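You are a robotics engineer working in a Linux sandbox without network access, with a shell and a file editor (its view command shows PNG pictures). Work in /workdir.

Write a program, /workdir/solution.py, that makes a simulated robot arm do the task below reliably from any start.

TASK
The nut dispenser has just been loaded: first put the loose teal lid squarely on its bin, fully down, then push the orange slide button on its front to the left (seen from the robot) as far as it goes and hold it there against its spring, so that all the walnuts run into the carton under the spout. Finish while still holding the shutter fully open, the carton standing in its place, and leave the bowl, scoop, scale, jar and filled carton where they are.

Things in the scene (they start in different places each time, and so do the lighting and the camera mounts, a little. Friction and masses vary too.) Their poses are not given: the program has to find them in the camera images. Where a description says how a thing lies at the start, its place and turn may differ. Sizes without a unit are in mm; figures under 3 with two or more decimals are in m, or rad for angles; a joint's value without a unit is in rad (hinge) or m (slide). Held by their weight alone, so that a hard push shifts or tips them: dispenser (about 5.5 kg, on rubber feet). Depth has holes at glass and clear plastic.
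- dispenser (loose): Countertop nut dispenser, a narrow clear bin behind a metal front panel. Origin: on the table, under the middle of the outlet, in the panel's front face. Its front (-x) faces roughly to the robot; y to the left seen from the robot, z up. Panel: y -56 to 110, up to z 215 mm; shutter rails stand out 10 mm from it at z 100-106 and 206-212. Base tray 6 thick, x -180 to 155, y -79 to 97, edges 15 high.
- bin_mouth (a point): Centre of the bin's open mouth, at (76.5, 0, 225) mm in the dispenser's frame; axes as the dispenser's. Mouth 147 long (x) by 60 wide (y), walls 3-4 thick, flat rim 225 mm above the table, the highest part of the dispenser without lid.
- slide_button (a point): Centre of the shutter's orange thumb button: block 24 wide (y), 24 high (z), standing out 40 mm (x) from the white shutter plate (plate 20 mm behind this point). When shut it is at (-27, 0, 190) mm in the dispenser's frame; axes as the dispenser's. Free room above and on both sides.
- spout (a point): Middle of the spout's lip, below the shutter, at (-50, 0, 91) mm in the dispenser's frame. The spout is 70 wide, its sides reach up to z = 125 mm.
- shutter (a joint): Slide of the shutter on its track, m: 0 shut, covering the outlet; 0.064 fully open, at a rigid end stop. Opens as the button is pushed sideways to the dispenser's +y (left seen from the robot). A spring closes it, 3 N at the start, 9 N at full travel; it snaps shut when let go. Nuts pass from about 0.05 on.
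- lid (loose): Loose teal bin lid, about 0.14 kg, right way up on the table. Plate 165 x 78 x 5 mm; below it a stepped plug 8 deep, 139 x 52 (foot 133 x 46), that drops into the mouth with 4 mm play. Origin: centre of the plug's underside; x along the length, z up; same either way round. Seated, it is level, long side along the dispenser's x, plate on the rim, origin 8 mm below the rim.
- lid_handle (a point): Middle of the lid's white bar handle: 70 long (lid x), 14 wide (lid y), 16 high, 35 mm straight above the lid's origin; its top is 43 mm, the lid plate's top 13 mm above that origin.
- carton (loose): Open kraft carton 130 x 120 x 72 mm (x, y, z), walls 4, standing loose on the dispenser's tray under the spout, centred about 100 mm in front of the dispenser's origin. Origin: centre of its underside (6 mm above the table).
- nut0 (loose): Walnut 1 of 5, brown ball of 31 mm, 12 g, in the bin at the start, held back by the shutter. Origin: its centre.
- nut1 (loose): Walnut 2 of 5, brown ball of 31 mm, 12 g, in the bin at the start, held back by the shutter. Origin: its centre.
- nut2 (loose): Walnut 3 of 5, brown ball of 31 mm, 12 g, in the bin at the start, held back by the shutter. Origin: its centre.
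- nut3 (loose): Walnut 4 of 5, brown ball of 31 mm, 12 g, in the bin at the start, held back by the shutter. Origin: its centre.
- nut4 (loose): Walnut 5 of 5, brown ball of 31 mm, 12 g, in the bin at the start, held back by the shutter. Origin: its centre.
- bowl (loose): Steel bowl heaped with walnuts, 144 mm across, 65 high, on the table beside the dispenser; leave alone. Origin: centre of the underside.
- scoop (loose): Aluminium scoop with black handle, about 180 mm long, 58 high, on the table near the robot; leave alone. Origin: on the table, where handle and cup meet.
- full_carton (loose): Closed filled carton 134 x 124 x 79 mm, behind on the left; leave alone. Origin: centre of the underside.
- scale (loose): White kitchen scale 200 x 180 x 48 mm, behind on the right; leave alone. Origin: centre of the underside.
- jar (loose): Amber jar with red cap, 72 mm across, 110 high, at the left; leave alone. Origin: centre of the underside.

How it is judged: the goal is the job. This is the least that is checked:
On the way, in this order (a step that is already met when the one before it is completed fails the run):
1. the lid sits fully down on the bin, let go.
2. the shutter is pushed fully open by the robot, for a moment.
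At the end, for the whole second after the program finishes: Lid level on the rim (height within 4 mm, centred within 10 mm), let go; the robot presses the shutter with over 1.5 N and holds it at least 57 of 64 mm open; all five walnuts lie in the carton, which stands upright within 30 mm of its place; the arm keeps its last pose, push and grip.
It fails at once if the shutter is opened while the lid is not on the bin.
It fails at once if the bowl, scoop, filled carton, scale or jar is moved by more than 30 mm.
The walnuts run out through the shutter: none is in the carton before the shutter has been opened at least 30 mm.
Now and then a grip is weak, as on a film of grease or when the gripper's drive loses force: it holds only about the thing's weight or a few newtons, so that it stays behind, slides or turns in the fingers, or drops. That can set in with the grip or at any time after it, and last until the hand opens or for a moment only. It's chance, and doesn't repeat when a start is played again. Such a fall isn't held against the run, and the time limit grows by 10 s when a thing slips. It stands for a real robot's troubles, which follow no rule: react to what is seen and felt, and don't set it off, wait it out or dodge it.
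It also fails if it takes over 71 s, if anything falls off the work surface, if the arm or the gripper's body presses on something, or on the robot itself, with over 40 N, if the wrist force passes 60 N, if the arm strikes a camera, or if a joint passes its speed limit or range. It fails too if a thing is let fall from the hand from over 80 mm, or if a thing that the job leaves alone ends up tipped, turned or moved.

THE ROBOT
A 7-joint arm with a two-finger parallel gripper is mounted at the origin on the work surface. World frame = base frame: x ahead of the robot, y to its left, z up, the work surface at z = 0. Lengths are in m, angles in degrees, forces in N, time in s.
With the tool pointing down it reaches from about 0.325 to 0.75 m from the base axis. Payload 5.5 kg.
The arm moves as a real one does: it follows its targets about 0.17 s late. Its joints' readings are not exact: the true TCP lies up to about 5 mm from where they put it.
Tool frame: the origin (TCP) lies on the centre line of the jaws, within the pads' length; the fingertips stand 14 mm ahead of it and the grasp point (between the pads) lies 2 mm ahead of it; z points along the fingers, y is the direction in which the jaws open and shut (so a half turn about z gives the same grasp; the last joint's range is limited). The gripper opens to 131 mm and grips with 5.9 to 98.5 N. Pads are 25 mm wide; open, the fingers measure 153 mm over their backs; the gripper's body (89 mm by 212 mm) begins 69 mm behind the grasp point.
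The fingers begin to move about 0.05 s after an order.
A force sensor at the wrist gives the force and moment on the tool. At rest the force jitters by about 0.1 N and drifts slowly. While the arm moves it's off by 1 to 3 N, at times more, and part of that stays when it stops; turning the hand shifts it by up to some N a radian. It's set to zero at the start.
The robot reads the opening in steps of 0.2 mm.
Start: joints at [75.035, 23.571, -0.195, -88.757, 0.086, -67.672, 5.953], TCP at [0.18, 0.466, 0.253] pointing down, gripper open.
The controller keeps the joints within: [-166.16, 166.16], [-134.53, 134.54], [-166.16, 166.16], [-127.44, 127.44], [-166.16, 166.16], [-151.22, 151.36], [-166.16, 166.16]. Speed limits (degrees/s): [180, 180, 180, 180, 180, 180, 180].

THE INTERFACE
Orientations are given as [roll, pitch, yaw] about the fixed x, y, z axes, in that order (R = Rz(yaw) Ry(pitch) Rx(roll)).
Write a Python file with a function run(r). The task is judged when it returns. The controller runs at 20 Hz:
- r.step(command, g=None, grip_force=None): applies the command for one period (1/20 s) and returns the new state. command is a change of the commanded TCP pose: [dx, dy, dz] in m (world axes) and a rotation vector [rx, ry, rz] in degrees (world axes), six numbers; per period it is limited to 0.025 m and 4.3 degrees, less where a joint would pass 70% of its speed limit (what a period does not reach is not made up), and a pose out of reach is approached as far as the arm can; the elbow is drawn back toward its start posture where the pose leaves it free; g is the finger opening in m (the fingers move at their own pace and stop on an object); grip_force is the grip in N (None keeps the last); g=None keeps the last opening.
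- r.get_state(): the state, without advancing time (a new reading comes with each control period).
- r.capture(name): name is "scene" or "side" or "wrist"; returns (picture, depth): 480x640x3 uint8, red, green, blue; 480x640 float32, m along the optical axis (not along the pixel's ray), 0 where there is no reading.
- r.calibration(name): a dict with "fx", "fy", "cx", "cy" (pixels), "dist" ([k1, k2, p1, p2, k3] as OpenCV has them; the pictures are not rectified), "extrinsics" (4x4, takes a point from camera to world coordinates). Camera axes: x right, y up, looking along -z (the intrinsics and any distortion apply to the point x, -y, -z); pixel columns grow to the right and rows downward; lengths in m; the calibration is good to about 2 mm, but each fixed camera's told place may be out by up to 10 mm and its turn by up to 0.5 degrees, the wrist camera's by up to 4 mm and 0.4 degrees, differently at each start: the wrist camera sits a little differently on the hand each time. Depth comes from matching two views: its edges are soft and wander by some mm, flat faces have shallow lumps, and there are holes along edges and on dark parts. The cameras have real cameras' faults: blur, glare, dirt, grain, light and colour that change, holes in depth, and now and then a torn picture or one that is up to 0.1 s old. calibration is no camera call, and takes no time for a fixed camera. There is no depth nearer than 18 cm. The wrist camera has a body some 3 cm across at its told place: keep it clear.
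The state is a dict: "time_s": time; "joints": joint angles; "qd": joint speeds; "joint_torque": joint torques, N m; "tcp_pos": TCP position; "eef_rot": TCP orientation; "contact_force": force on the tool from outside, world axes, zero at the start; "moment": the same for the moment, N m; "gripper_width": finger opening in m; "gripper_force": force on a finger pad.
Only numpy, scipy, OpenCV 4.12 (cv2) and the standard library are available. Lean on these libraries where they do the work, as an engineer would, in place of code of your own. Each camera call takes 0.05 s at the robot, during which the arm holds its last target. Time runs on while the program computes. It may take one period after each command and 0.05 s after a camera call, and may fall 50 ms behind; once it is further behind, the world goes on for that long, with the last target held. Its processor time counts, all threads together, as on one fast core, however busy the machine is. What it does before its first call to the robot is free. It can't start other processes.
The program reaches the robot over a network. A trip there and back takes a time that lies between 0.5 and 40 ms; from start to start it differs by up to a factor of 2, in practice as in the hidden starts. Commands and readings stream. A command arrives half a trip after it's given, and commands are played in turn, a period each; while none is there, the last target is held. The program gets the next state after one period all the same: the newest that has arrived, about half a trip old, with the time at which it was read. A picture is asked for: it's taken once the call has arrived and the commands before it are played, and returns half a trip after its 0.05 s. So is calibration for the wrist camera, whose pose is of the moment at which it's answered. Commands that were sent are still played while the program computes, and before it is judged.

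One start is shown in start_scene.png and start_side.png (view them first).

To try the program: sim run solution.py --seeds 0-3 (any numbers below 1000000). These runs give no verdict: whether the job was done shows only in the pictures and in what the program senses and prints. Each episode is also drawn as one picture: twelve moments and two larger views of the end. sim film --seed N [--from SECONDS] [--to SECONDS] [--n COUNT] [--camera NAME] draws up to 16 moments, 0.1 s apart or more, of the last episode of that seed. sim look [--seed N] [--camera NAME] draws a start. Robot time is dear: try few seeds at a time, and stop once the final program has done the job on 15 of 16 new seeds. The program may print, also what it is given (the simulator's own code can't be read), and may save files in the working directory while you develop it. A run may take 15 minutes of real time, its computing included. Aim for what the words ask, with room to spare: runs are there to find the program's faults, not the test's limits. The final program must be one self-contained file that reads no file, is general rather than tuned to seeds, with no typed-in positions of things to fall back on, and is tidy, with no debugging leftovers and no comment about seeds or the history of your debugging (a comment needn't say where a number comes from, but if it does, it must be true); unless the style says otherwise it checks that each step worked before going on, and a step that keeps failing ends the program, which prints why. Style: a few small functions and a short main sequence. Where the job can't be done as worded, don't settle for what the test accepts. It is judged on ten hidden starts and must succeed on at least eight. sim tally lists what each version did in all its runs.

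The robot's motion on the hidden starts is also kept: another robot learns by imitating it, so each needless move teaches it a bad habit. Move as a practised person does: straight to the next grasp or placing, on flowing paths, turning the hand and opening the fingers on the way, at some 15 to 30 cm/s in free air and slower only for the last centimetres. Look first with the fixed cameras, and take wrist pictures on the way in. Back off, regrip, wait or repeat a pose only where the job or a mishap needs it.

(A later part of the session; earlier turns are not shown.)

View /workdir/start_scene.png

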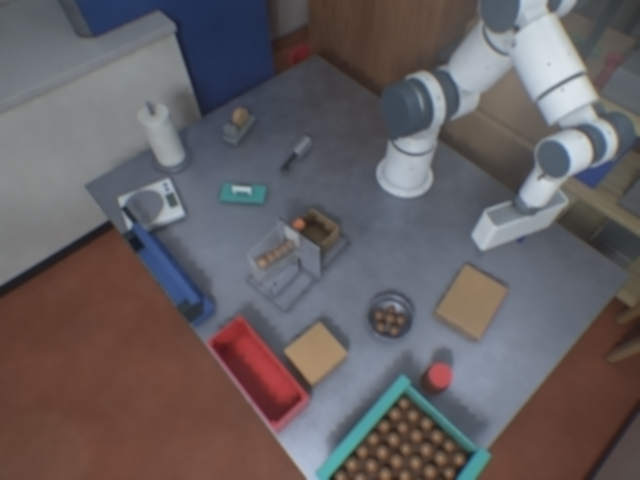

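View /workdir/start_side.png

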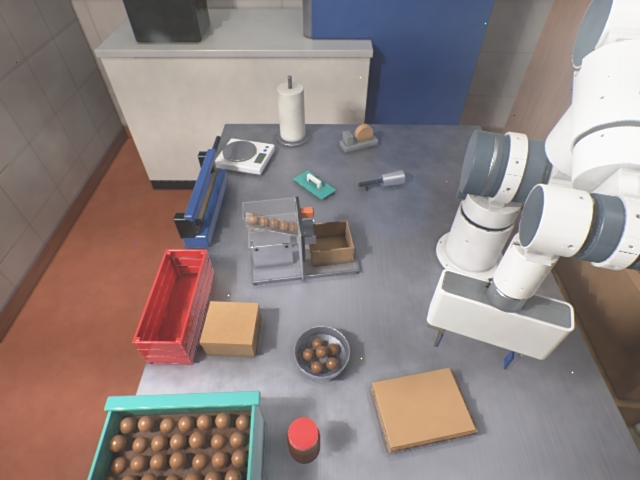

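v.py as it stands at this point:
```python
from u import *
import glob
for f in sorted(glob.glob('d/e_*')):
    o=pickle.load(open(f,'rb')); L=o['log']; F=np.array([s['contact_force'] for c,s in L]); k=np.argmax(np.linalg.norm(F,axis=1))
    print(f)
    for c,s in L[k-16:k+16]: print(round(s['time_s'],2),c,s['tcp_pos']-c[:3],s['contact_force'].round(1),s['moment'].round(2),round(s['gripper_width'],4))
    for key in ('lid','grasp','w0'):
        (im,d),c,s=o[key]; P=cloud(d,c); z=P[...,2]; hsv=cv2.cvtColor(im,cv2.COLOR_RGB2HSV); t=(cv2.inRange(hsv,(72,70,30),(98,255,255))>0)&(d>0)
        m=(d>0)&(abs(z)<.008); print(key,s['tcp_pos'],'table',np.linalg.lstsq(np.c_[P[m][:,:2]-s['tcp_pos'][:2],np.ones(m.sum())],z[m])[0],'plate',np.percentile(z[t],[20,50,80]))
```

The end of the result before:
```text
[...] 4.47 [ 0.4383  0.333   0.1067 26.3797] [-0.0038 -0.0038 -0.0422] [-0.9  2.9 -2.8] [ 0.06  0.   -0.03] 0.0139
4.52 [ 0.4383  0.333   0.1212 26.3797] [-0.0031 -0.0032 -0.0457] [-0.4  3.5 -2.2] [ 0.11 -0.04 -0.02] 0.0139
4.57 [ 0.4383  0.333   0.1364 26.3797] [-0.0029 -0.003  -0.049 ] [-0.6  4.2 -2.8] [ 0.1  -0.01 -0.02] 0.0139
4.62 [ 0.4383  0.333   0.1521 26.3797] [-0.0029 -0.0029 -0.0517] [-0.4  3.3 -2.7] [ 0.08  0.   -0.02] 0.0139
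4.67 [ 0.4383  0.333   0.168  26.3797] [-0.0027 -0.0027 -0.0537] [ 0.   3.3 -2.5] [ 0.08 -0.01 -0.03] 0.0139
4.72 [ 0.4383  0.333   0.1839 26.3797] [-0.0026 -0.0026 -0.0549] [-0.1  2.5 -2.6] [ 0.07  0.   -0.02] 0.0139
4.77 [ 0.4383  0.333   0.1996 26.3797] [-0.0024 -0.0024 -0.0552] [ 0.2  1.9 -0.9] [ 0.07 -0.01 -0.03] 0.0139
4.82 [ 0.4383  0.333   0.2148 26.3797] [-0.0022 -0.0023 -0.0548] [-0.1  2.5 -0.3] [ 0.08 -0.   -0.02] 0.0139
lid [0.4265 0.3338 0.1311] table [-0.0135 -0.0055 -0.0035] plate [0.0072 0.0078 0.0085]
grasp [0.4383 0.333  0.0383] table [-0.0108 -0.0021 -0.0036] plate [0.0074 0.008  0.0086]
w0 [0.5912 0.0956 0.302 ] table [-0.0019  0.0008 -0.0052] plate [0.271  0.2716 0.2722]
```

```bash
cd /workdir; cat > id.py <<'E'
import numpy as np
np.set_printoptions(precision=2,suppress=True,linewidth=170)
def run(r):
    s=r.get_state(); cmd=np.r_[s['tcp_pos'],s['eef_rot'][2]]
    def step(p):
        nonlocal cmd
        d=p-cmd; cmd=p.copy(); return r.step([*d[:3],0,0,d[3]])
    def go(p,w=36):
        p=np.array(p,float); a=cmd.copy(); n=int(max(np.linalg.norm(p[:3]-a[:3])/.2,abs(p[3]-a[3])/45,.5)*20)
        for i in range(1,n+1): step(a+(p-a)*(1-np.cos(np.pi*i/n))/2)
        print(p)
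        for i in range(w):
            s=step(p)
            if i in(1,3,5,7,11,15,19,23,27,35): print(i,(s['tcp_pos']-p[:3])*1e3,s['joints'],s['contact_force'])
    go(cmd,12); go([.42,.33,.14,20]); go([.42,.33,.08,20]); go([.42,.33,.3,20]); go([.58,.1,.3,0]); go([.58,.1,.295,0]);go([.58,.103,.295,0])
E
sim run id.py --seeds 4
```

```text
seed 4: ran (18.61 s)
  peaks (forces smoothed over 0.04 s; joint_speed as a share of its limit): {'wrist_N': 1.87, 'joint_speed': 0.25}
  printed:
    [ 0.18  0.46  0.25 68.91]
    1 [ 0.04 -0.03  0.04] [ 75.04  23.57  -0.13 -89.14   0.16 -67.67   5.95] [-0.14  0.15 -0.11]
    3 [ 0.04 -0.03  0.03] [ 75.03  23.57  -0.13 -89.14   0.16 -67.67   5.95] [ 0.02 -0.11 -0.05]
    5 [ 0.05 -0.02  0.04] [ 75.04  23.57  -0.13 -89.14   0.16 -67.67   5.95] [0.25 0.04 0.01]
    7 [ 0.05 -0.02  0.04] [ 75.03  23.57  -0.13 -89.14   0.16 -67.67   5.95] [-0.02  0.03 -0.14]
    11 [ 0.04 -0.02  0.04] [ 75.03  23.57  -0.12 -89.14   0.16 -67.67   5.95] [ 0.18 -0.04 -0.07]
    [ 0.42  0.33  0.14 20.  ]
    1 [-0.95  0.18  3.02] [ 49.51  37.67  -8.81 -87.14   6.32 -55.92  18.63] [0.   3.   0.39]
    3 [1.2  0.25 2.78] [ 49.12  37.69  -8.59 -87.03   6.32 -55.84  19.01] [-0.26  2.97  0.5 ]
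    5 [0.53 2.69 1.58] [ 48.96  37.71  -8.08 -87.04   6.08 -55.78  19.26] [-0.48  3.77 -0.33]
    7 [1.44 3.51 1.25] [ 48.77  37.7   -7.7  -87.03   5.74 -55.72  19.47] [-0.25  3.81  0.07]
    11 [2.3  3.65 1.39] [ 48.34  37.49  -7.06 -87.21   5.2  -55.64  19.84] [-0.45  3.32  0.13]
    15 [2.1  3.11 2.24] [ 47.97  37.13  -6.47 -87.56   4.74 -55.57  20.17] [-0.21  3.23  0.32]
    19 [1.97 2.91 2.37] [ 47.64  36.9   -5.94 -87.81   4.33 -55.51  20.48] [-0.34  3.46 -0.07]
    23 [1.92 2.85 2.39] [ 47.34  36.71  -5.45 -88.03   3.95 -55.44  20.77] [-0.26  3.42 -0.08]
    27 [1.9  2.83 2.39] [ 47.06  36.54  -4.99 -88.23   3.61 -55.39  21.04] [-0.23  3.2  -0.05]
    35 [1.88 2.81 2.39] [ 46.55  36.24  -4.18 -88.57   3.   -55.3   21.51] [-0.23  3.36 -0.05]
    [ 0.42  0.33  0.08 20.  ]
    1 [1.71 3.14 9.22] [ 45.85  40.2   -3.05 -91.59   2.7  -48.23  21.77] [-0.78  3.37 -1.08]
    3 [1.92 2.95 4.73] [ 45.76  40.58  -2.93 -91.78   2.59 -47.68  21.83] [-0.4   3.37 -0.79]
    5 [2.48 3.31 4.04] [ 45.69  40.61  -2.83 -91.85   2.49 -47.48  21.9 ] [-0.32  3.5  -0.04]
    7 [2.38 3.31 3.55] [ 45.63  40.61  -2.72 -91.92   2.4  -47.41  21.98] [-0.25  3.41 -0.44]
    11 [2.04 3.02 2.74] [ 45.49  40.61  -2.5  -92.04   2.21 -47.36  22.13] [-0.64  3.33  0.  ]
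    15 [1.79 2.73 2.07] [ 45.36  40.61  -2.3  -92.14   2.03 -47.33  22.28] [-0.29  3.58  0.08]
    19 [1.56 2.51 1.45] [ 45.24  40.6   -2.11 -92.22   1.87 -47.3   22.41] [-0.39  3.42 -0.07]
    23 [1.34 2.29 0.87] [ 45.13  40.61  -1.94 -92.3    1.72 -47.28  22.53] [-0.31  3.32 -0.01]
    27 [1.16 2.16 0.61] [ 45.03  40.57  -1.78 -92.39   1.58 -47.26  22.65] [-0.56  3.21 -0.36]
    35 [1.82 2.79 2.26] [ 44.85  40.3   -1.5  -92.51   1.32 -47.22  22.85] [-0.45  3.28  0.02]
    [ 0.42  0.33  0.3  20.  ]
    1 [ 1.6   1.91 -2.67] [ 43.01  25.81   1.3  -77.39  -0.61 -76.66  24.41] [0.17 2.99 1.18]
    3 [1.42 2.04 0.76] [ 42.89  25.72   1.51 -76.92  -0.68 -77.32  24.47] [-0.11  3.51  0.15]
    5 [1.18 2.14 1.38] [ 42.81  25.73   1.66 -76.78  -0.73 -77.55  24.51] [-0.54  3.57 -0.09]
    7 [1.44 2.37 1.75] [ 42.75  25.73   1.76 -76.71  -0.78 -77.62  24.55] [-0.34  3.4  -0.3 ]
    11 [1.66 2.64 1.76] [ 42.64  25.73   1.94 -76.69  -0.86 -77.66  24.61] [-0.49  3.35 -0.16]
    15 [1.99 2.95 2.33] [ 42.53  25.66   2.1  -76.68  -0.93 -77.66  24.67] [-0.49  3.61  0.27]
    19 [2.26 3.2  2.81] [ 42.44  25.6    2.25 -76.69  -0.99 -77.66  24.72] [-0.18  3.37 -0.17]
    23 [2.51 3.44 3.1 ] [ 42.35  25.56   2.38 -76.69  -1.05 -77.66  24.76] [-0.72  3.27 -0.03]
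    27 [2.61 3.52 3.25] [ 42.26  25.52   2.51 -76.71  -1.11 -77.66  24.81] [-0.3   3.22  0.28]
    35 [1.85 2.8  2.47] [ 42.12  25.45   2.74 -76.92  -1.2  -77.66  24.89] [-0.39  3.33  0.05]
    [0.58 0.1  0.3  0.  ]
    1 [-0.99  3.43  3.23] [ 14.67  32.88   1.11 -64.93  -0.65 -82.13  15.77] [ 0.75  4.45 -0.07]
    3 [0.62 3.08 2.69] [ 14.35  33.03   1.51 -64.69  -0.81 -82.26  15.77] [0.38 4.32 0.  ]
    5 [1.18 3.64 2.7 ] [ 14.22  33.02   1.82 -64.66  -0.98 -82.31  15.77] [0.11 4.47 0.09]
    7 [1.66 3.79 2.33] [ 14.07  33.03   2.1  -64.66  -1.14 -82.31  15.84] [-0.05  4.75 -0.06]
    11 [2.85 3.5  1.99] [ 13.74  33.03   2.6  -64.66  -1.42 -82.31  16.08] [ 0.25  4.5  -0.07]
    15 [1.99 3.01 0.32] [ 13.45  33.     3.07 -64.93  -1.66 -82.31  16.28] [-0.03  4.57 -0.52]
    19 [1.73 2.75 1.99] [ 13.21  32.68   3.49 -65.14  -1.9  -82.31  16.44] [0.11 4.52 0.15]
    23 [1.39 2.7  2.28] [ 12.99  32.51   3.89 -65.34  -2.1  -82.31  16.59] [0.17 4.66 0.1 ]
    27 [1.59 2.74 2.36] [ 12.78  32.39   4.25 -65.49  -2.3  -82.25  16.73] [ 0.26  4.53 -0.29]
    35 [1.81 2.8  2.39] [ 12.41  32.18   4.91 -65.75  -2.64 -82.17  16.97] [0.22 4.54 0.02]
    [0.58 0.1  0.29 0.  ]
    1 [1.79 2.83 2.74] [ 12.01  32.08   5.58 -66.63  -2.99 -81.44  17.24] [ 0.14  4.89 -0.22]
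    3 [1.81 2.83 2.21] [ 11.95  32.08   5.69 -66.71  -3.05 -81.38  17.28] [ 0.16  4.81 -0.14]
    5 [1.88 2.83 2.42] [ 11.88  32.02   5.8  -66.76  -3.11 -81.36  17.32] [0.12 4.62 0.22]
    7 [1.92 2.83 2.53] [ 11.82  31.98   5.91 -66.81  -3.16 -81.35  17.36] [-0.01  4.76  0.23]
    11 [1.88 2.83 2.41] [ 11.7   31.93   6.12 -66.9   -3.27 -81.34  17.43] [ 0.18  4.5  -0.01]
    15 [1.87 2.83 2.38] [ 11.59  31.87   6.31 -66.97  -3.36 -81.33  17.5 ] [0.18 4.76 0.07]
    19 [1.87 2.83 2.38] [ 11.49  31.82   6.48 -67.04  -3.45 -81.32  17.57] [0.31 4.65 0.12]
    23 [1.87 2.83 2.38] [ 11.39  31.77   6.65 -67.11  -3.53 -81.31  17.63] [-0.09  4.7  -0.05]
    27 [1.86 2.82 2.38] [ 11.31  31.73   6.8  -67.17  -3.61 -81.3   17.68] [ 0.05  4.53 -0.06]
    35 [1.87 2.84 2.38] [ 11.15  31.65   7.07 -67.28  -3.74 -81.29  17.78] [0.08 4.69 0.1 ]
    [0.58 0.1  0.29 0.  ]
    1 [2.17 1.68 2.29] [ 11.08  31.61   7.47 -67.33  -3.95 -81.28  18.18] [ 0.13  4.56 -0.06]
    3 [2.24 2.02 2.27] [ 11.08  31.61   7.52 -67.33  -3.98 -81.28  18.22] [-0.18  4.63  0.22]
    5 [2.28 2.33 2.24] [ 11.08  31.61   7.57 -67.33  -4.   -81.28  18.25] [-0.03  4.51  0.18]
    7 [2.12 2.57 2.48] [ 11.08  31.56   7.61 -67.37  -4.02 -81.28  18.26] [0.2  4.3  0.08]
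    11 [1.99 3.07 2.46] [ 11.08  31.54   7.7  -67.4   -4.06 -81.28  18.3 ] [ 0.09  4.45 -0.15]
    15 [1.87 3.54 2.4 ] [ 11.08  31.52   7.78 -67.43  -4.1  -81.28  18.32] [-0.28  4.27  0.04]
    19 [1.8  3.84 2.39] [ 11.06  31.5    7.86 -67.46  -4.14 -81.28  18.35] [-0.06  4.35  0.06]
    23 [1.91 3.08 2.38] [ 10.96  31.48   7.92 -67.49  -4.17 -81.28  18.38] [-0.03  4.44  0.15]
    27 [1.93 2.9  2.38] [ 10.9   31.47   7.98 -67.51  -4.2  -81.28  18.4 ] [0.   4.34 0.04]
    35 [1.89 2.83 2.37] [ 10.83  31.43   8.09 -67.56  -4.26 -81.28  18.44] [0.1  4.5  0.14]
seed 4 drawn, picture: /workdir/pics/film_26_4.png
1 run
```

```bash
cd /workdir; cat > see.py <<'E'
"""Put the lid on the nut dispenser, then push its shutter open and hold it.

Poses are 4x4 matrices. The "hand" frame is the tool frame turned over, so that its z points up
like that of the lid and of the dispenser. Lengths are in m, angles in degrees, forces in N.
"""
import cv2
import numpy as np
from scipy.interpolate import BSpline
from scipy.ndimage import map_coordinates
from scipy.optimize import least_squares
from scipy.spatial.transform import Rotation

cv2.setNumThreads(1)

PERIOD = 0.05
START_TARGET = (0.18, 0.466, 0.253)     # the controller's first TCP target
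SPEED, TURN_SPEED, ACCELERATION = 0.28, 65.0, 0.7
TRAVEL_Z, CARRY_Z = 0.27, 0.30          # TCP heights that clear the bin, without and with the lid
BODY_HALF, BODY_ABOVE = np.array([0.0445, 0.106]), 0.067
OPEN, GRIP_FORCE = 0.055, 25.0

PLATE_HALF, PLATE_TOP, HANDLE_Z = np.array([0.0825, 0.039]), 0.013, 0.035       # lid frame
RIM_Z, SEAT, BUTTON = 0.225, (0.0765, 0, 0.217), np.array([-0.027, 0, 0.190])   # dispenser frame
SHUTTER_TRAVEL = 0.064


class Failure(Exception):
    """A step failed in a way that ends the job."""


class Mishap(Exception):
    """The lid did not get where it should; it has to be picked up again."""


# ---------------------------------------------------------------- geometry

def pose(x=0.0, y=0.0, z=0.0, roll=0.0, pitch=0.0, yaw=0.0):
    T = np.eye(4)
    T[:3, :3] = Rotation.from_euler("xyz", [roll, pitch, yaw], degrees=True).as_matrix()
    T[:3, 3] = x, y, z
    return T


def coords(T):
    """Inverse of pose()."""
    return np.r_[T[:3, 3], Rotation.from_matrix(T[:3, :3]).as_euler("xyz", degrees=True)]


def to_world(T, points):
    return points @ T[:3, :3].T + T[:3, 3]


def to_local(T, points):
    return (points - T[:3, 3]) @ T[:3, :3]


def tilt(T):
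    return np.degrees(np.arccos(min(T[2, 2], 1.0)))


def fit_plane(points):
    """A frame on the plane through most of the points: z up, x towards the world's x."""
    kept = points
    for _ in range(4):
        centre = kept.mean(axis=0)
        normal = np.linalg.eigh(np.cov(kept.T))[1][:, 0]
        off = abs((points - centre) @ normal)
        kept = points[off <= 2.5 * np.median(off)]
    nx, ny, nz = normal * np.sign(normal[2])
    return pose(*centre, *np.degrees([-np.arcsin(ny), np.arctan2(nx, nz)]))


# ---------------------------------------------------------------- seeing

class View:
    """One colour and depth picture with the pose of its camera."""

    def __init__(self, picture, depth, calibration, camera):
        self.rgb, self.depth, self.camera = cv2.GaussianBlur(picture, (3, 3), 0), depth, camera
        c = calibration
        self.matrix = np.array([[c["fx"], 0, c["cx"]], [0, c["fy"], c["cy"]], [0, 0, 1]])
        self.distortion = np.array(c["dist"], float)

    def rays(self, pixels):
        if not len(pixels):
            return np.zeros((0, 3))
        xy = cv2.undistortPoints(pixels.astype(float)[:, None], self.matrix, self.distortion)[:, 0]
        return np.c_[xy[:, 0], -xy[:, 1], -np.ones(len(xy))] @ self.camera[:3, :3].T

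    def points(self, mask=True, stride=1):
        """World points of the masked pixels that have depth."""
        v, u = stride * np.array(np.nonzero((mask & (self.depth > 0))[::stride, ::stride]))
        return self.camera[:3, 3] + self.rays(np.c_[u, v]) * self.depth[v, u, None]

    def on_plane(self, pixels, plane):
        """Where the pixels' rays meet a frame's xy plane, in that frame."""
        rays, eye = self.rays(pixels) @ plane[:3, :3], to_local(plane, self.camera[:3, 3])
        return eye[:2] - rays[:, :2] * eye[2] / rays[:, 2:]

    def project(self, points):
        local = to_local(self.camera, points.reshape(-1, 3)) * [1, -1, -1]
        return cv2.projectPoints(local, np.zeros(3), np.zeros(3), self.matrix, self.distortion)[0][:, 0]

    def sample(self, image, points):
        values = map_coordinates(image, self.project(points).T[::-1], order=1, mode="nearest")
        return values.reshape(points.shape[:-1])

    def tint(self, weights):
        """How strongly each pixel leans to a colour, whatever its brightness."""
        rgb = self.rgb.astype(np.float32) + 10
        red, green, blue = cv2.split(rgb)
        return cv2.transform(rgb, np.float32([weights])) / cv2.max(cv2.max(red, green), blue)


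def teal_patches(view):
    """Outline pixels and inner points of the teal patches, from pale (glare) to strong."""
    teal = view.tint([-0.75, 1, -0.25])
    for level in (0.07, 0.10, 0.14, 0.19, 0.25):
        mask = (teal > level).astype(np.uint8)
        for outline in cv2.findContours(mask, cv2.RETR_EXTERNAL, cv2.CHAIN_APPROX_NONE)[0]:
            area = cv2.contourArea(outline)
            if area > 250:
                inside = cv2.drawContours(np.zeros_like(mask), [outline], 0, 1, -1) & mask
                points = view.points(inside > 0, stride=int(np.sqrt(area / 250)))
                if len(points) > 40:
                    yield outline[:, 0], points


def find_lid(view, plausible):
    """(misfit, pose) of the most lid-like patch at a plausible place, or None."""
    found = []
    for outline, points in teal_patches(view):
        centre = np.median(points, axis=0)
        if not plausible(centre):
            continue
        distance = np.linalg.norm(centre - view.camera[:3, 3])
        plane = fit_plane(points) if distance < 0.6 else pose(*centre)   # far depth shows no tilt
        edge = view.on_plane(outline, plane)
        middle, (length, width), yaw = cv2.minAreaRect(edge.astype(np.float32))
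        if length < width:
            length, width, yaw = width, length, yaw + 90
        lid = plane @ pose(*middle, yaw=(yaw + 90) % 180 - 90)
        short = 2 * PLATE_HALF[0] - length
        if distance < 0.33 and 0 < short < 0.08:        # from close by, the hand hides one end
            lid = lid @ pose(x=-np.sign(lid[:3, 0] @ view.camera[:3, 1]) * short / 2)
            short *= 0.05
        found.append((abs(short) + abs(2 * PLATE_HALF[1] - width), lid, outline))
    misfit, lid, outline = min(found, key=lambda f: f[0], default=(1.0, None, None))
    if misfit > 0.035:
        return None
    return misfit, lid @ fit_plate(view.on_plane(outline, lid)) @ pose(z=-PLATE_TOP)


def fit_plate(edge):
    """The small shift and turn that lay the plate's rectangle on the edge points."""
    def gaps(p):
        turned = (edge @ [1, 1j] - complex(p[0], p[1])) * np.exp(-1j * p[2])
        return np.maximum(abs(turned.real) - PLATE_HALF[0], abs(turned.imag) - PLATE_HALF[1]) - p[3]
    x, y, turn, _ = least_squares(gaps, np.zeros(4), loss="arctan", f_scale=0.0015,
                                  bounds=([-0.01, -0.01, -0.1, -0.005], [0.01, 0.01, 0.1, 0.005]),
                                  x_scale=[1, 1, 15, 1], max_nfev=12).x
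    return pose(x, y, yaw=np.degrees(turn))


def find_dispenser(view):
    """Rough pose from a fixed camera: place from the button, turn from panel and pedestal."""
    orange = (view.tint([1, -0.5, -0.5]) > 0.25) & (view.depth > 0)
    points = view.points(orange)
    orange[orange] = (abs(points[:, 2] - 0.195) < 0.025) & (np.hypot(*points[:, :2].T) < 0.8)
    count, labels, stats, _ = cv2.connectedComponentsWithStats(orange.astype(np.uint8))
    cloud = view.points(stride=2)
    cloud = cloud[abs(cloud[:, 2] - 0.16) < 0.07]
    found = []
    for label in 1 + np.flatnonzero(stats[1:, cv2.CC_STAT_AREA] > 20):
        button = np.median(view.points(labels == label), axis=0)
        near = cloud[np.linalg.norm(cloud[:, :2] - button[:2], axis=1) < 0.19]
        flat = (near - button)[:, :2] @ [1, 1j]

        def alignment(yaw):
            turned = flat * np.exp(-1j * np.radians(yaw))
            counts = [np.bincount((500 * c + 100).astype(int), minlength=1) for c in (turned.real, turned.imag)]
            return sum((np.convolve(c, [1, 2, 1]) ** 2).sum() for c in counts)
        frame = pose(*button[:2], yaw=max(range(-44, 45), key=alignment)) @ pose(x=-BUTTON[0], y=-0.004)
        x, y, z = to_local(frame, near).T
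        on_panel = (abs(x + 0.003) < 0.012) & (abs(y - 0.08) < 0.035) & (z > 0.15)
        found.append((on_panel.sum(), frame))
    support, frame = max(found, key=lambda f: f[0], default=(0, None))
    return frame if support >= 8 else None


def find_bin(view, rough):
    """Exact dispenser pose from beside the bin, or None: its clear walls are a sharp hole in the depth."""
    cloud = view.points(stride=8)
    cloud = cloud[abs(cloud[:, 2]) < 0.02]
    if len(cloud) < 100:
        return None
    table = fit_plane(cloud)
    rough = table @ pose(*to_local(table, rough[:3, 3])[:2], yaw=coords(rough)[5])
    side = np.sign(to_local(rough, view.camera[:3, 3])[1])
    edges = [((0.012, -0.033), (0.145, -0.033), (0, 1)),    # from, to, direction into the hole
             ((0.040, 0.030), (0.130, 0.030), (0, 1)),
             ((0.153, -0.026), (0.153, 0.026), (-1, 0)),
             ((0.000, -0.026), (0.000, 0.026), (1, 0))]
    rim = np.array([np.linspace((*a, RIM_Z), (*b, RIM_Z), 24) for a, b, _ in edges]) * [1, side, 1]
    inward = np.array([[(*d, 0)] for _, _, d in edges]) * [1, side, 1]

    hole = cv2.medianBlur((view.depth == 0).astype(np.uint8), 3)
    inside = (cv2.distanceTransform(hole, cv2.DIST_L2, 3) - cv2.distanceTransform(1 - hole, cv2.DIST_L2, 3)
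              + 0.5 - hole)
    shifts = np.mgrid[-8:9, -8:9, 0:1].reshape(3, -1).T * 0.003
    dark, lit = (view.sample(inside, to_world(rough, shifts[:, None, None] + rim[:, ::4] + d * inward))
                 for d in (0.0025, -0.0025))
    shift = shifts[np.argmax((np.clip(dark, -2, 2) - np.clip(lit, -2, 2)).sum(axis=(1, 2)))]

    def placed(p):
        return rough @ pose(*p[:3], yaw=p[3])
    fit = least_squares(lambda p: view.sample(inside, to_world(placed(p), rim)).ravel(), [*shift, 0],
                        loss="cauchy", x_scale=[0.001, 0.001, 0.001, 1], max_nfev=20)
    matched = (abs(fit.fun) < 1.5).reshape(len(edges), -1).mean(axis=1)
    print('   fit',fit.x*[1e3,1e3,1e3,1],matched,np.median(fit.fun.reshape(4,-1),axis=1),fit.nfev) #DBG
    return placed(fit.x) if matched.min() > 0.4 and abs(fit.x[2]) < 0.008 else None
E
cat > v.py <<'E'
from see import *
import pickle,glob,time
np.set_printoptions(precision=2,suppress=True,linewidth=170)
S=np.array([1e3,1e3,1e3,1,1,1])
for i in range(20):
    o=pickle.load(open(f'd/g{i}.pkl','rb'))
    for n in ('scene','side'):
        v=View(*o[n][0],o[n][1],o[n][1]['extrinsics']); t=time.time()
        l=find_lid(v,lambda c:abs(c[2])<.04 and np.hypot(*c[:2])<.8); t1=time.time(); d=find_dispenser(v)
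        print(i,n,l and (round(l[0]*1e3),coords(l[1])*S),d is not None and coords(d)*S,round(t1-t,3),round(time.time()-t1,3))
A=[]
for f in sorted(glob.glob('d/e_*')):
    o=pickle.load(open(f,'rb')); print(f); row=[]
    D=find_dispenser(View(*o['side'][0],o['side'][1],o['side'][1]['extrinsics']))
    for k in ('lid','grasp','w0','w1','w3'):
        (im,d),c,s=o[k]; H=pose(*s['tcp_pos'],*s['eef_rot'])@pose(roll=180); v=View(im,d,c,c['extrinsics']); t=time.time()
        l=find_lid(v,lambda p:np.linalg.norm(p[:2]-H[:2,3])<.08); print(k,'inhand',round(l[0]*1e3,1),coords(np.linalg.inv(H)@l[1])*S,'eye',coords(np.linalg.inv(H)@v.camera)*S,round(time.time()-t,3))
        if k[0]=='w':
            t=time.time();B=find_bin(v,D); print('   seat',B is not None and coords(B@pose(*SEAT))*S,round(time.time()-t,3))
            if B is not None and k!='w1':
                big=cv2.resize(cv2.convertScaleAbs(im[:380,:,::-1],alpha=1.5),None,fx=1.5,fy=1.5)
                for T,P in ((B,[[x,y,.225] for x in(0,.153) for y in(-.033,.033)]+[[x,y,.202] for x in(-.047,-.02) for y in(-.012,.012)]+[[0,-.056,.215]]),(l[1],[[x,y,.013] for x in(.0825,0) for y in(-.039,.039)])):
                    for p in v.project(to_world(T,np.array(P))): cv2.circle(big,tuple(np.round((p+.5)*1.5-.5).astype(int).tolist()),2,(0,0,255),-1)
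                row.append(big)
    A.append(np.hstack(row))
cv2.imwrite('a.png',np.vstack(A))
E
python3 v.py
```

View /workdir/a.png

```text
0 scene (3, array([532.23, 261.76,  -1.47,   0.  ,   0.  ,  11.73])) [563.17  -4.61   0.     0.     0.   -15.  ] 0.032 0.031
0 side (2, array([533.59, 262.27, -10.02,   0.  ,   0.  ,  12.14])) [571.99  -0.41   0.     0.     0.   -17.  ] 0.011 0.024
1 scene (8, array([504.57, 460.42,  -4.56,   0.  ,   0.  , -31.32])) [526.91  81.51   0.     0.     0.    13.  ] 0.02 0.029
1 side (2, array([491.16, 457.14,  -2.19,   0.  ,   0.  , -31.77])) [520.17  84.26   0.     0.     0.    12.  ] 0.014 0.024
2 scene (22, array([ 387.1 , -386.77,   -5.2 ,    0.  ,    0.  ,   13.54])) [568.84 -17.03   0.     0.     0.   -14.  ] 0.029 0.029
2 side (5, array([ 401.52, -398.7 ,   -7.65,    0.  ,    0.  ,   17.94])) [588.44 -24.64   0.     0.     0.   -15.  ] 0.011 0.021
3 scene (4, array([358.01, 284.97, -11.52,   0.  ,   0.  , -21.74])) [556.59  -6.43   0.     0.     0.     4.  ] 0.012 0.03
3 side (1, array([362.12, 287.41,  -1.16,   0.  ,   0.  , -21.29])) [562.26   3.99   0.     0.     0.     2.  ] 0.011 0.027
4 scene (4, array([428.69, 334.46,   5.59,   0.  ,   0.  ,  26.78])) [513.28   3.27   0.     0.     0.   -13.  ] 0.016 0.03
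4 side (3, array([432.1 , 331.32,  -9.31,   0.  ,   0.  ,  26.46])) [526.71  -0.38   0.     0.     0.   -18.  ] 0.014 0.027
5 scene (4, array([ 516.69, -367.26,    6.58,    0.  ,    0.  ,  -40.11])) [553.34  96.32   0.     0.     0.    -7.  ] 0.016 0.033
5 side (7, array([ 508.5 , -358.64,   -3.63,    0.  ,    0.  ,  -42.1 ])) [559.98 106.76   0.     0.     0.    -6.  ] 0.013 0.025
6 scene (5, array([ 386.52, -356.77,    0.51,    0.  ,    0.  ,   30.74])) [-705.09  275.63    0.      0.      0.      1.  ] 0.016 0.03
6 side (4, array([ 375.21, -348.22,    4.09,    0.  ,    0.  ,   34.5 ])) [572.27  21.83   0.     0.     0.   -14.  ] 0.011 0.024
7 scene (7, array([ 441.07, -335.22,   -1.74,    0.  ,    0.  ,   -9.68])) [509.94 161.23   0.     0.     0.    -6.  ] 0.012 0.024
7 side (5, array([ 456.95, -339.02,   -2.93,    0.  ,    0.  ,   -8.84])) [521.88 160.45   0.     0.     0.   -11.  ] 0.014 0.018
8 scene (8, array([ 421.52, -397.06,   -2.59,    0.  ,    0.  ,  -25.5 ])) [-713.05  264.15    0.      0.      0.     -1.  ] 0.016 0.032
8 side (11, array([ 401.12, -393.33,    6.81,    0.  ,    0.  ,  -24.26])) [491.82 164.06   0.     0.     0.    10.  ] 0.012 0.022
9 scene (2, array([403.21, 396.81,  -3.93,   0.  ,   0.  ,  19.63])) [533.3   22.03   0.     0.     0.     9.  ] 0.012 0.038
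9 side (1, array([407.43, 404.74,  -9.92,   0.  ,   0.  ,  19.05])) [542.62  33.62   0.     0.     0.     9.  ] 0.008 0.02
10 scene (3, array([445.65, 317.87,   3.88,   0.  ,   0.  ,  -8.56])) [568.69  43.49   0.     0.     0.   -11.  ] 0.014 0.033
10 side (2, array([440.21, 317.57,  -4.28,   0.  ,   0.  ,  -8.29])) [573.08  43.83   0.     0.     0.   -13.  ] 0.011 0.021
11 scene (0, array([403.46, 208.21,   0.66,   0.  ,   0.  ,  -9.59])) [528.11 -95.33   0.     0.     0.   -16.  ] 0.012 0.029
11 side (4, array([416.31, 219.74,  10.04,   0.  ,   0.  ,  -9.16])) [543.03 -78.82   0.     0.     0.   -15.  ] 0.011 0.017
12 scene (10, array([ 392.39, -350.52,   -2.63,    0.  ,    0.  ,   12.73])) [589.65  69.16   0.     0.     0.   -11.  ] 0.013 0.03
12 side (8, array([ 393.32, -348.47,    2.96,    0.  ,    0.  ,   12.57])) [593.66  76.57   0.     0.     0.   -14.  ] 0.015 0.025
13 scene (10, array([ 349.36, -367.49,   -1.12,    0.  ,    0.  ,   -9.09])) [-711.29  265.75    0.      0.      0.     -5.  ] 0.015 0.03
13 side (5, array([ 347.8 , -363.36,    3.35,    0.  ,    0.  ,   -9.69])) [531.26 -48.84   0.     0.     0.    -8.  ] 0.015 0.018
14 scene (5, array([397.24, 328.38,  -5.96,   0.  ,   0.  ,  22.89])) [568.66   4.25   0.     0.     0.    13.  ] 0.015 0.034
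14 side (3, array([403.84, 311.87,  -3.02,   0.  ,   0.  ,  22.69])) [577.31  -3.05   0.     0.     0.    12.  ] 0.014 0.021
15 scene (3, array([ 499.76, -239.36,  -13.17,    0.  ,    0.  ,   24.  ])) [-718.32  271.53    0.      0.      0.     -3.  ] 0.02 0.026
15 side (15, array([ 500.85, -240.97,   -2.71,    0.  ,    0.  ,   25.73])) [561.18 173.57   0.     0.     0.   -15.  ] 0.009 0.021
16 scene (14, array([395.91, 289.93, -14.22,   0.  ,   0.  ,   7.51])) False 0.013 0.023
16 side (4, array([393.08, 283.09,   3.27,   0.  ,   0.  ,   4.2 ])) [550.2    8.97   0.     0.     0.    -6.  ] 0.01 0.028
17 scene (6, array([398.45, 256.27,  -2.63,   0.  ,   0.  ,  20.07])) [557.65 -14.47   0.     0.     0.    -5.  ] 0.012 0.035
17 side (2, array([388.6 , 252.4 ,   3.29,   0.  ,   0.  ,  20.38])) [550.52 -17.27   0.     0.     0.    -5.  ] 0.01 0.019
18 scene (7, array([513.16, 379.28,  -8.88,   0.  ,   0.  ,  22.86])) [-709.03  271.63    0.      0.      0.      1.  ] 0.015 0.029
18 side (3, array([502.64, 382.4 ,  -2.18,   0.  ,   0.  ,  22.08])) [515.02 -66.79   0.     0.     0.   -14.  ] 0.01 0.021
19 scene (5, array([382.37, 275.98,  -0.02,   0.  ,   0.  , -29.7 ])) [549.31 -18.65   0.     0.     0.   -15.  ] 0.012 0.025
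19 side (10, array([398.3 , 270.07,  -3.04,   0.  ,   0.  , -29.32])) [571.77 -20.01   0.     0.     0.   -16.  ] 0.01 0.02
d/e_-389.pkl
lid inhand 1.6 [ -16.37   -5.58 -131.06    0.07   -0.05    3.31] eye [ 79.27  -7.88 168.28 -15.19   0.03 -89.97] 0.017
grasp inhand 2.4 [  1.36   1.55 -38.61   0.09   0.19  -0.27] eye [ 79.27  -7.89 168.28 -15.19   0.03 -89.97] 0.011
w0 inhand 2.7 [  0.85   1.38 -39.05  -0.2   -0.07  -0.37] eye [ 79.27  -7.89 168.28 -15.19   0.03 -89.97] 0.011
   fit [ 8.15  4.92  2.3  -1.41] [1. 1. 1. 1.] [ 0.37 -0.37 -0.07 -0.12] 19
   seat [575.08 182.26 219.    -0.12   0.13   8.59] 0.017
w1 inhand 2.7 [  0.84   1.4  -38.78  -0.06   0.19  -0.42] eye [ 79.27  -7.88 168.27 -15.2    0.03 -89.97] 0.012
   fit [ 8.21  5.23  1.95 -1.41] [1. 1. 1. 1.] [ 0.32 -0.39 -0.06 -0.09] 20
   seat [574.99 182.65 218.65  -0.14   0.11   8.59] 0.016
w3 inhand 2.2 [  0.87   1.03 -38.82  -0.22   0.23  -0.19] eye [ 79.28  -7.89 168.29 -15.19   0.03 -89.97] 0.013
   fit [ 6.23  6.11  2.36 -1.43] [1. 1. 1. 1.] [ 0.37 -0.31 -0.09 -0.09] 16
   seat [572.82 183.36 219.59  -0.2    0.1    8.57] 0.014
d/e_282.pkl
lid inhand 0.2 [  -9.36  -16.72 -130.29   -0.46    0.09   -0.99] eye [ 79.27  -7.89 168.28 -15.19   0.03 -89.97] 0.009
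grasp inhand 2.4 [  0.4    0.44 -37.35  -0.15  -0.05   0.09] eye [ 79.27  -7.88 168.28 -15.19   0.03 -89.97] 0.011
w0 inhand 2.1 [  0.47   0.25 -37.39  -0.22   0.08   0.04] eye [ 79.22  -7.87 168.33 -15.19   0.03 -89.96] 0.01
   fit [2.48 5.72 1.95 0.51] [1. 1. 1. 1.] [ 0.26 -0.34 -0.14 -0.13] 18
   seat [630.     7.62 220.39  -0.15   0.14  -5.49] 0.018
w1 inhand 1.9 [  0.53   0.26 -37.33  -0.34   0.19   0.11] eye [ 79.27  -7.87 168.34 -15.19   0.03 -89.96] 0.01
   fit [2.15 5.66 1.91 0.45] [1.   1.   1.   0.96] [ 0.44 -0.29 -0.15 -0.18] 20
   seat [629.84   7.5  219.95  -0.16   0.19  -5.55] 0.02
w3 inhand 2.2 [  0.52   0.34 -37.22  -0.26   0.26   0.13] eye [ 79.27  -7.89 168.28 -15.2    0.03 -89.97] 0.01
   fit [3.08 4.39 1.86 0.45] [1. 1. 1. 1.] [ 0.32 -0.29 -0.15 -0.12] 16
   seat [630.52   6.06 220.33  -0.13   0.16  -5.55] 0.014
d/e_333.pkl
lid inhand 0.1 [   9.33   -5.99 -136.16   -0.03    0.09   -0.97] eye [ 79.28  -7.88 168.28 -15.19   0.03 -89.97] 0.009
grasp inhand 2.6 [ -1.91   0.1  -43.12  -0.01   0.29   0.11] eye [ 79.27  -7.88 168.27 -15.2    0.03 -89.97] 0.008
w0 inhand 2.9 [ -1.92   0.07 -43.12   0.4    0.46   0.1 ] eye [ 79.28  -7.89 168.28 -15.19   0.03 -89.97] 0.009
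   fit [-1.34  0.82  3.46  4.26] [1. 1. 1. 1.] [ 0.24 -0.36 -0.1  -0.14] 16
   seat [600.61 -17.46 214.86  -0.01   0.17 -13.74] 0.013
w1 inhand 2.5 [ -1.94  -0.02 -43.17   0.17   0.33   0.11] eye [ 79.27  -7.89 168.28 -15.19   0.03 -89.97] 0.008
   fit [-1.58  0.55  3.44  4.36] [1.   1.   1.   0.38] [ 0.32 -0.29 -0.11  9.89] 18
   seat False 0.013
w3 inhand 2.7 [ -1.97   0.41 -43.15   0.11   0.4   -0.1 ] eye [ 79.27  -7.89 168.28 -15.19   0.03 -89.97] 0.009
   fit [-1.59 -0.63  3.43  4.2 ] [1. 1. 1. 1.] [ 0.28 -0.32 -0.09 -0.15] 14
   seat [599.82 -19.04 215.61   0.04   0.15 -13.8 ] 0.014
```

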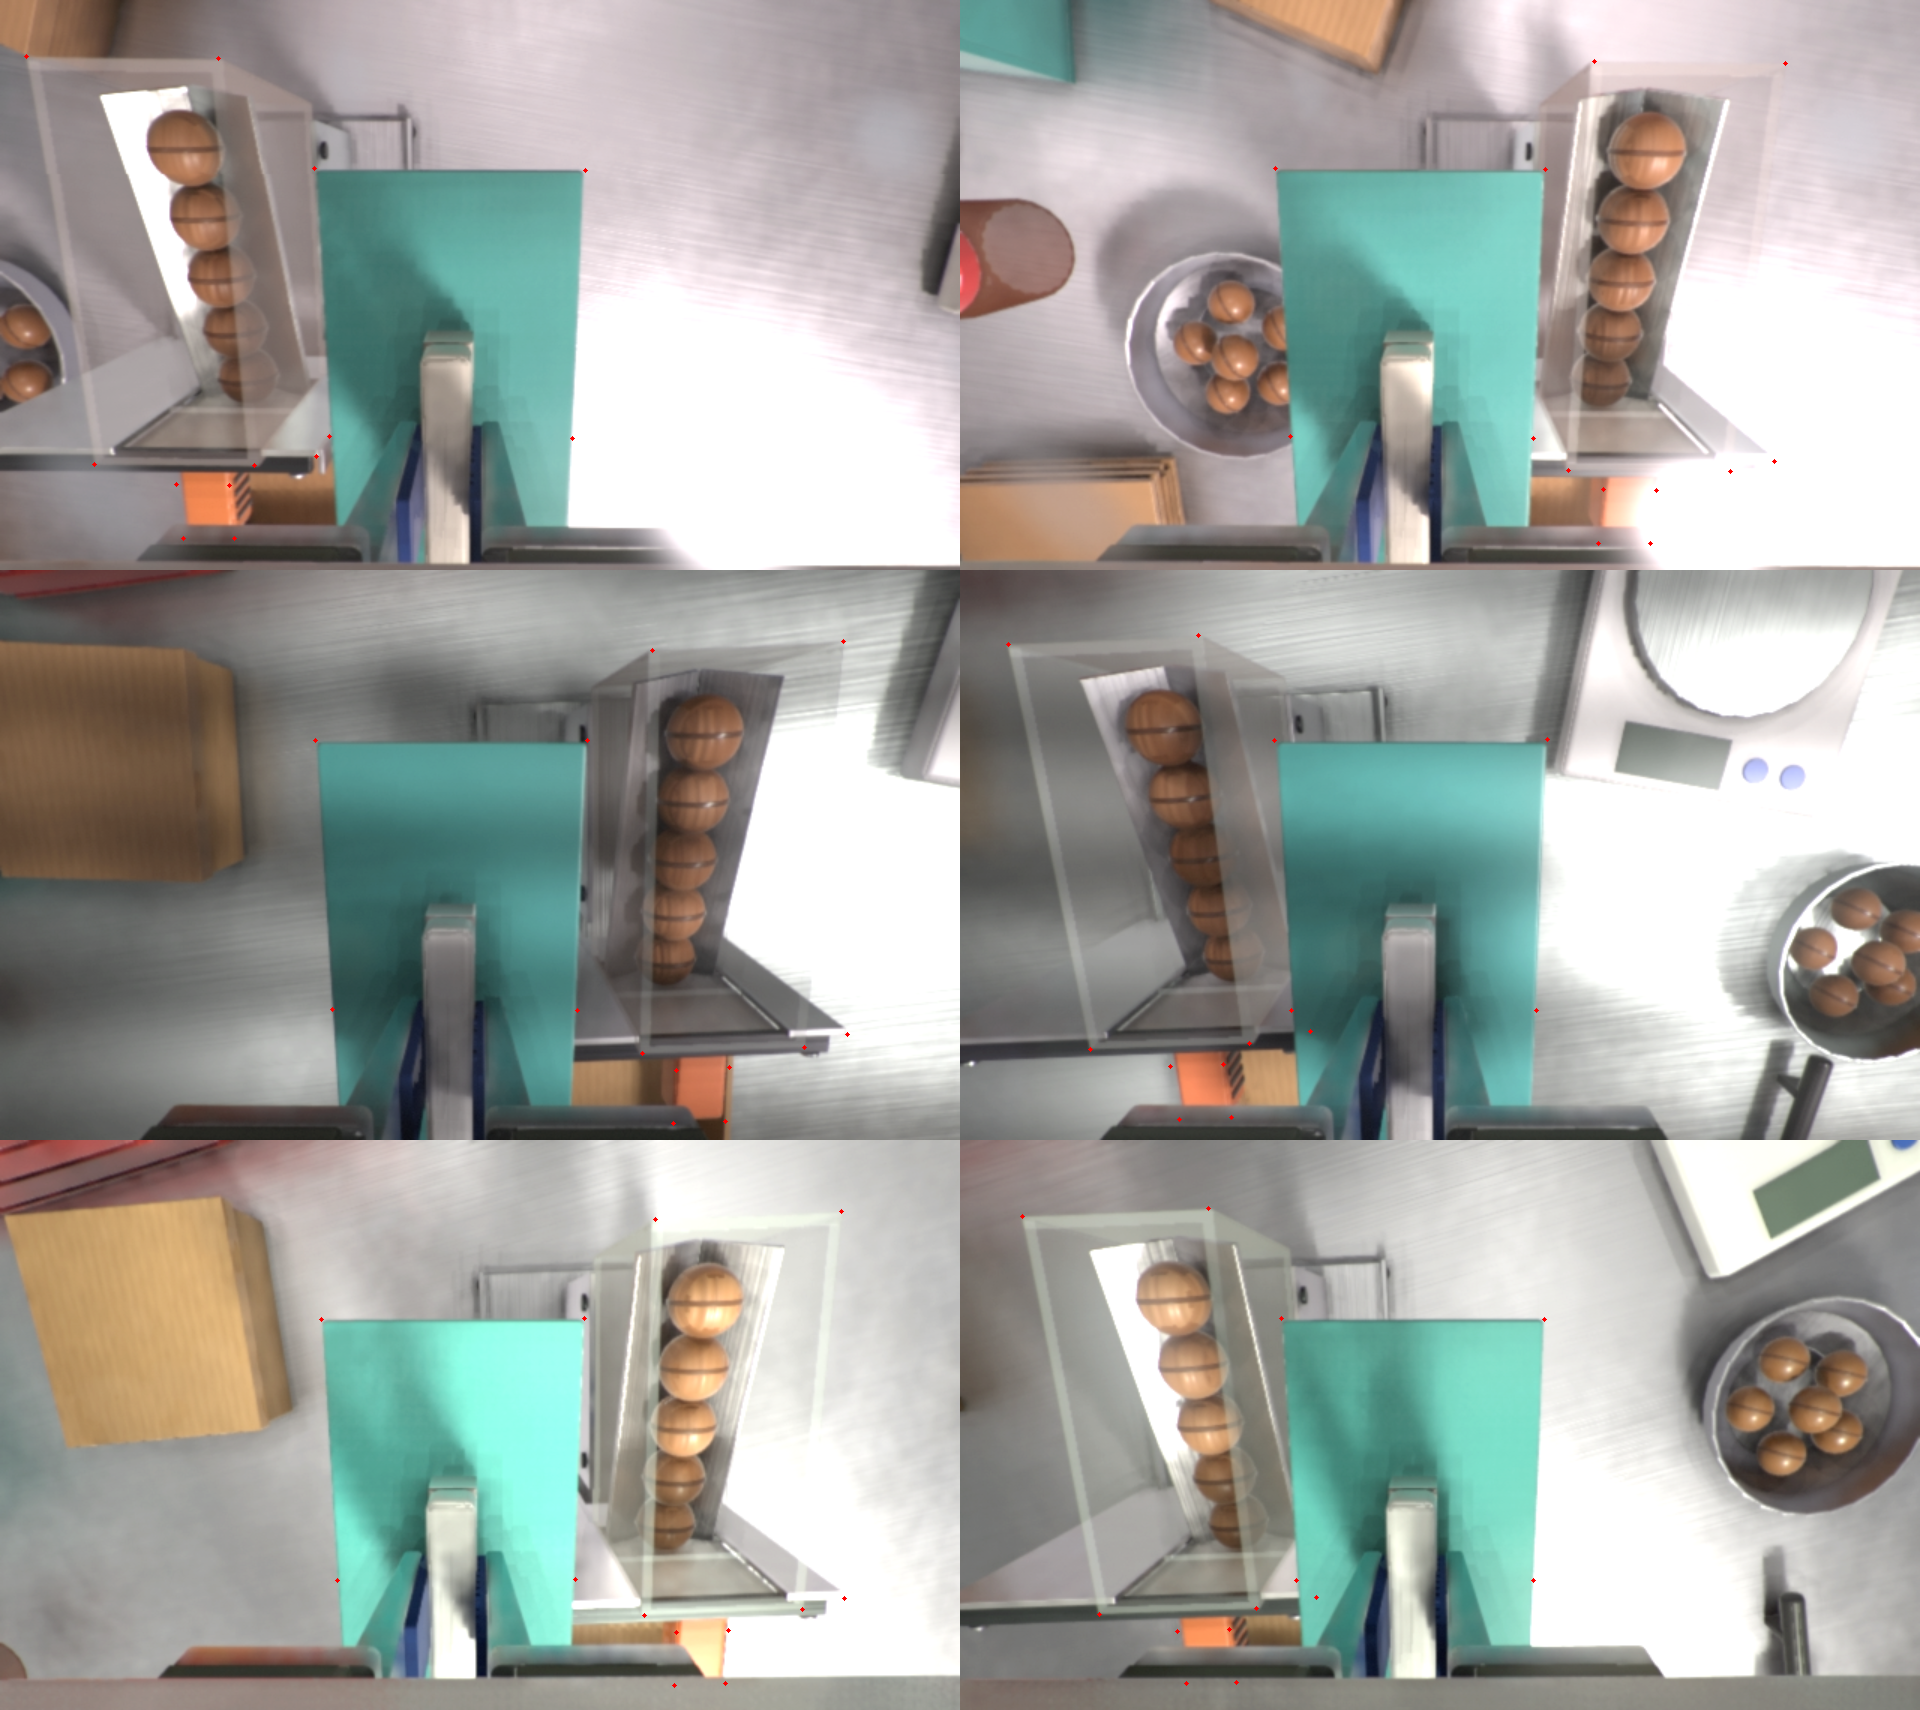

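```bash
cd /workdir; python3 - <<'E'
s=open('see.py').read()
s=s.replace("(np.hypot(*points[:, :2].T) < 0.8)\n","within_reach(points)\n")
s=s.replace('''def fit_plane(''','''def within_reach(points):
    return (points[..., 0] > 0) & (np.linalg.norm(points[..., :2], axis=-1) < 0.8)


def fit_plane(''')
s=s.replace("cloud = cloud[abs(cloud[:, 2] - 0.16) < 0.07]","cloud = cloud[(cloud[:, 2] > 0.035) & (cloud[:, 2] < RIM_Z)]")
s=s.replace('''            counts = [np.bincount((500 * c + 100).astype(int), minlength=1) for c in (turned.real, turned.imag)]
            return sum((np.convolve(c, [1, 2, 1]) ** 2).sum() for c in counts)''','''            counts = [np.bincount((1000 * c + 200).astype(int), minlength=1) for c in (turned.real, turned.imag)]
            return sum((np.convolve(c, np.hanning(11)) ** 2).sum() for c in counts)''')
s=s.replace("((0.012, -0.033), (0.145, -0.033)","((0.012, -0.034), (0.145, -0.034)")
s=s.replace('''    inside = (cv2.distanceTransform(hole, cv2.DIST_L2, 3) - cv2.distanceTransform(1 - hole, cv2.DIST_L2, 3)
              + 0.5 - hole)
''','''    inside = cv2.distanceTransform(hole, cv2.DIST_L2, 3) - cv2.distanceTransform(1 - hole, cv2.DIST_L2, 3)
    inside -= hole + 0.5        # pixels inside the walls' outline, which the hole exceeds by one
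''')
open('see.py','w').write(s)
E
python3 v.py | sed 's/(.*\]))//' 
```

```text
0 scene  [562.98  -5.04   0.     0.     0.   -16.  ] 0.024 0.033
0 side  [571.57  -1.26   0.     0.     0.   -19.  ] 0.012 0.031
1 scene  [526.91  81.51   0.     0.     0.    13.  ] 0.024 0.03
1 side  [520.22  82.83   0.     0.     0.     9.  ] 0.012 0.03
2 scene  [568.84 -17.03   0.     0.     0.   -14.  ] 0.027 0.026
2 side  [587.63 -26.36   0.     0.     0.   -19.  ] 0.013 0.025
3 scene  [556.55  -6.9    0.     0.     0.     3.  ] 0.013 0.032
3 side  [561.79   1.17   0.     0.     0.    -4.  ] 0.011 0.032
4 scene  [512.92   2.39   0.     0.     0.   -15.  ] 0.015 0.024
4 side  [526.49  -0.8    0.     0.     0.   -19.  ] 0.012 0.029
5 scene  [553.34  96.32   0.     0.     0.    -7.  ] 0.018 0.033
5 side  [559.13 104.03   0.     0.     0.   -12.  ] 0.014 0.028
6 scene  [576.34  10.13   0.     0.     0.   -16.  ] 0.016 0.032
6 side  [571.69  20.53   0.     0.     0.   -17.  ] 0.015 0.026
7 scene  [509.4  159.41   0.     0.     0.   -10.  ] 0.017 0.031
7 side  [522.32 161.81   0.     0.     0.    -8.  ] 0.015 0.028
8 scene  False 0.016 0.021
8 side  [491.75 161.2    0.     0.     0.     4.  ] 0.012 0.022
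9 scene  [533.3   21.56   0.     0.     0.     8.  ] 0.015 0.038
9 side  [542.61  34.1    0.     0.     0.    10.  ] 0.009 0.023
10 scene  [568.69  43.49   0.     0.     0.   -11.  ] 0.013 0.028
10 side  [572.52  42.51   0.     0.     0.   -16.  ] 0.011 0.023
11 scene  [528.3  -94.89   0.     0.     0.   -15.  ] 0.014 0.03
11 side  [541.76 -81.38   0.     0.     0.   -21.  ] 0.011 0.022
12 scene  [589.65  69.16   0.     0.     0.   -11.  ] 0.013 0.03
12 side  [593.48  76.13   0.     0.     0.   -15.  ] 0.014 0.023
13 scene  [527.82 -51.25   0.     0.     0.    -8.  ] 0.016 0.028
13 side  [530.31 -51.53   0.     0.     0.   -14.  ] 0.013 0.023
14 scene  [568.72   3.3    0.     0.     0.    11.  ] 0.015 0.026
14 side  [577.27  -2.57   0.     0.     0.    13.  ] 0.009 0.023
15 scene  [552.6  173.34   0.     0.     0.   -17.  ] 0.019 0.027
15 side  [560.36 171.85   0.     0.     0.   -19.  ] 0.01 0.029
16 scene  False 0.012 0.019
16 side  [549.81   7.6    0.     0.     0.    -9.  ] 0.01 0.025
17 scene  [557.14 -16.31   0.     0.     0.    -9.  ] 0.014 0.027
17 side  [549.86 -19.56   0.     0.     0.   -10.  ] 0.009 0.024
18 scene  [514.83 -74.2    0.     0.     0.   -18.  ] 0.016 0.026
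18 side  [513.79 -69.37   0.     0.     0.   -20.  ] 0.01 0.021
19 scene  [549.68 -17.77   0.     0.     0.   -13.  ] 0.013 0.033
19 side  [572.15 -19.14   0.     0.     0.   -14.  ] 0.01 0.026
d/e_-389.pkl
lid inhand 1.6 [ -16.37   -5.58 -131.06    0.07   -0.05    3.31] eye [ 79.27  -7.88 168.28 -15.19   0.03 -89.97] 0.013
grasp inhand 2.4 [  1.36   1.55 -38.61   0.09   0.19  -0.27] eye [ 79.27  -7.89 168.28 -15.19   0.03 -89.97] 0.012
w0 inhand 2.7 [  0.85   1.38 -39.05  -0.2   -0.07  -0.37] eye [ 79.27  -7.89 168.28 -15.19   0.03 -89.97] 0.011
   fit [7.68 8.54 0.07 4.62] [1. 1. 1. 1.] [-0.01 -0.01  0.04  0.02] 19
   seat [574.89 182.24 216.77  -0.12   0.13   8.62] 0.016
w1 inhand 2.7 [  0.84   1.4  -38.78  -0.06   0.19  -0.42] eye [ 79.27  -7.88 168.27 -15.2    0.03 -89.97] 0.011
   fit [ 7.66  8.53 -0.07  4.66] [1. 1. 1. 1.] [-0.05  0.05  0.05  0.04] 17
   seat [574.77 182.36 216.63  -0.14   0.11   8.66] 0.016
w3 inhand 2.2 [  0.87   1.03 -38.82  -0.22   0.23  -0.19] eye [ 79.28  -7.89 168.29 -15.19   0.03 -89.97] 0.012
   fit [5.62 9.98 0.16 4.53] [1. 1. 1. 1.] [ 0.06 -0.06 -0.02  0.05] 12
   seat [572.59 183.68 217.39  -0.2    0.1    8.53] 0.013
d/e_282.pkl
lid inhand 0.2 [  -9.36  -16.72 -130.29   -0.46    0.09   -0.99] eye [ 79.27  -7.89 168.28 -15.19   0.03 -89.97] 0.009
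grasp inhand 2.4 [  0.4    0.44 -37.35  -0.15  -0.05   0.09] eye [ 79.27  -7.88 168.28 -15.19   0.03 -89.97] 0.012
w0 inhand 2.1 [  0.47   0.25 -37.39  -0.22   0.08   0.04] eye [ 79.22  -7.87 168.33 -15.19   0.03 -89.96] 0.01
   fit [ 2.06  7.51 -0.33  3.47] [1. 1. 1. 1.] [-0.04  0.    0.    0.01] 15
   seat [629.74   7.87 218.11  -0.15   0.14  -5.53] 0.017
w1 inhand 1.9 [  0.53   0.26 -37.33  -0.34   0.19   0.11] eye [ 79.27  -7.87 168.34 -15.19   0.03 -89.96] 0.01
   fit [ 1.66  7.54 -0.21  3.47] [1. 1. 1. 1.] [ 0.01 -0.16 -0.05  0.02] 17
   seat [629.53   7.94 217.83  -0.16   0.19  -5.53] 0.017
w3 inhand 2.2 [  0.52   0.34 -37.22  -0.26   0.26   0.13] eye [ 79.27  -7.89 168.28 -15.2    0.03 -89.97] 0.01
   fit [ 2.85  5.73 -0.33  3.52] [1. 1. 1. 1.] [ 0.07 -0.04 -0.    0.04] 18
   seat [630.32   5.94 218.13  -0.13   0.16  -5.48] 0.019
d/e_333.pkl
lid inhand 0.1 [   9.33   -5.99 -136.16   -0.03    0.09   -0.97] eye [ 79.28  -7.88 168.28 -15.19   0.03 -89.97] 0.009
grasp inhand 2.6 [ -1.91   0.1  -43.12  -0.01   0.29   0.11] eye [ 79.27  -7.88 168.27 -15.2    0.03 -89.97] 0.008
w0 inhand 2.9 [ -1.92   0.07 -43.12   0.4    0.46   0.1 ] eye [ 79.28  -7.89 168.28 -15.19   0.03 -89.97] 0.009
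   fit [-1.6   1.52  1.07  5.2 ] [1. 1. 1. 1.] [-0.06 -0.03 -0.01 -0.05] 19
   seat [600.37 -17.2  212.48  -0.01   0.17 -13.8 ] 0.019
w1 inhand 2.5 [ -1.94  -0.02 -43.17   0.17   0.33   0.11] eye [ 79.27  -7.89 168.28 -15.19   0.03 -89.97] 0.01
   fit [-0.74 -0.15 -7.38  5.31] [0. 1. 1. 1.] [ 3.46 -0.31 -0.09  0.2 ] 19
   seat False 0.017
w3 inhand 2.7 [ -1.97   0.41 -43.15   0.11   0.4   -0.1 ] eye [ 79.27  -7.89 168.28 -15.19   0.03 -89.97] 0.009
   fit [-1.68 -0.25  1.07  5.19] [1. 1. 1. 1.] [-0.02 -0.01  0.03 -0.02] 20
   seat [599.63 -19.05 213.25   0.04   0.15 -13.81] 0.018
```

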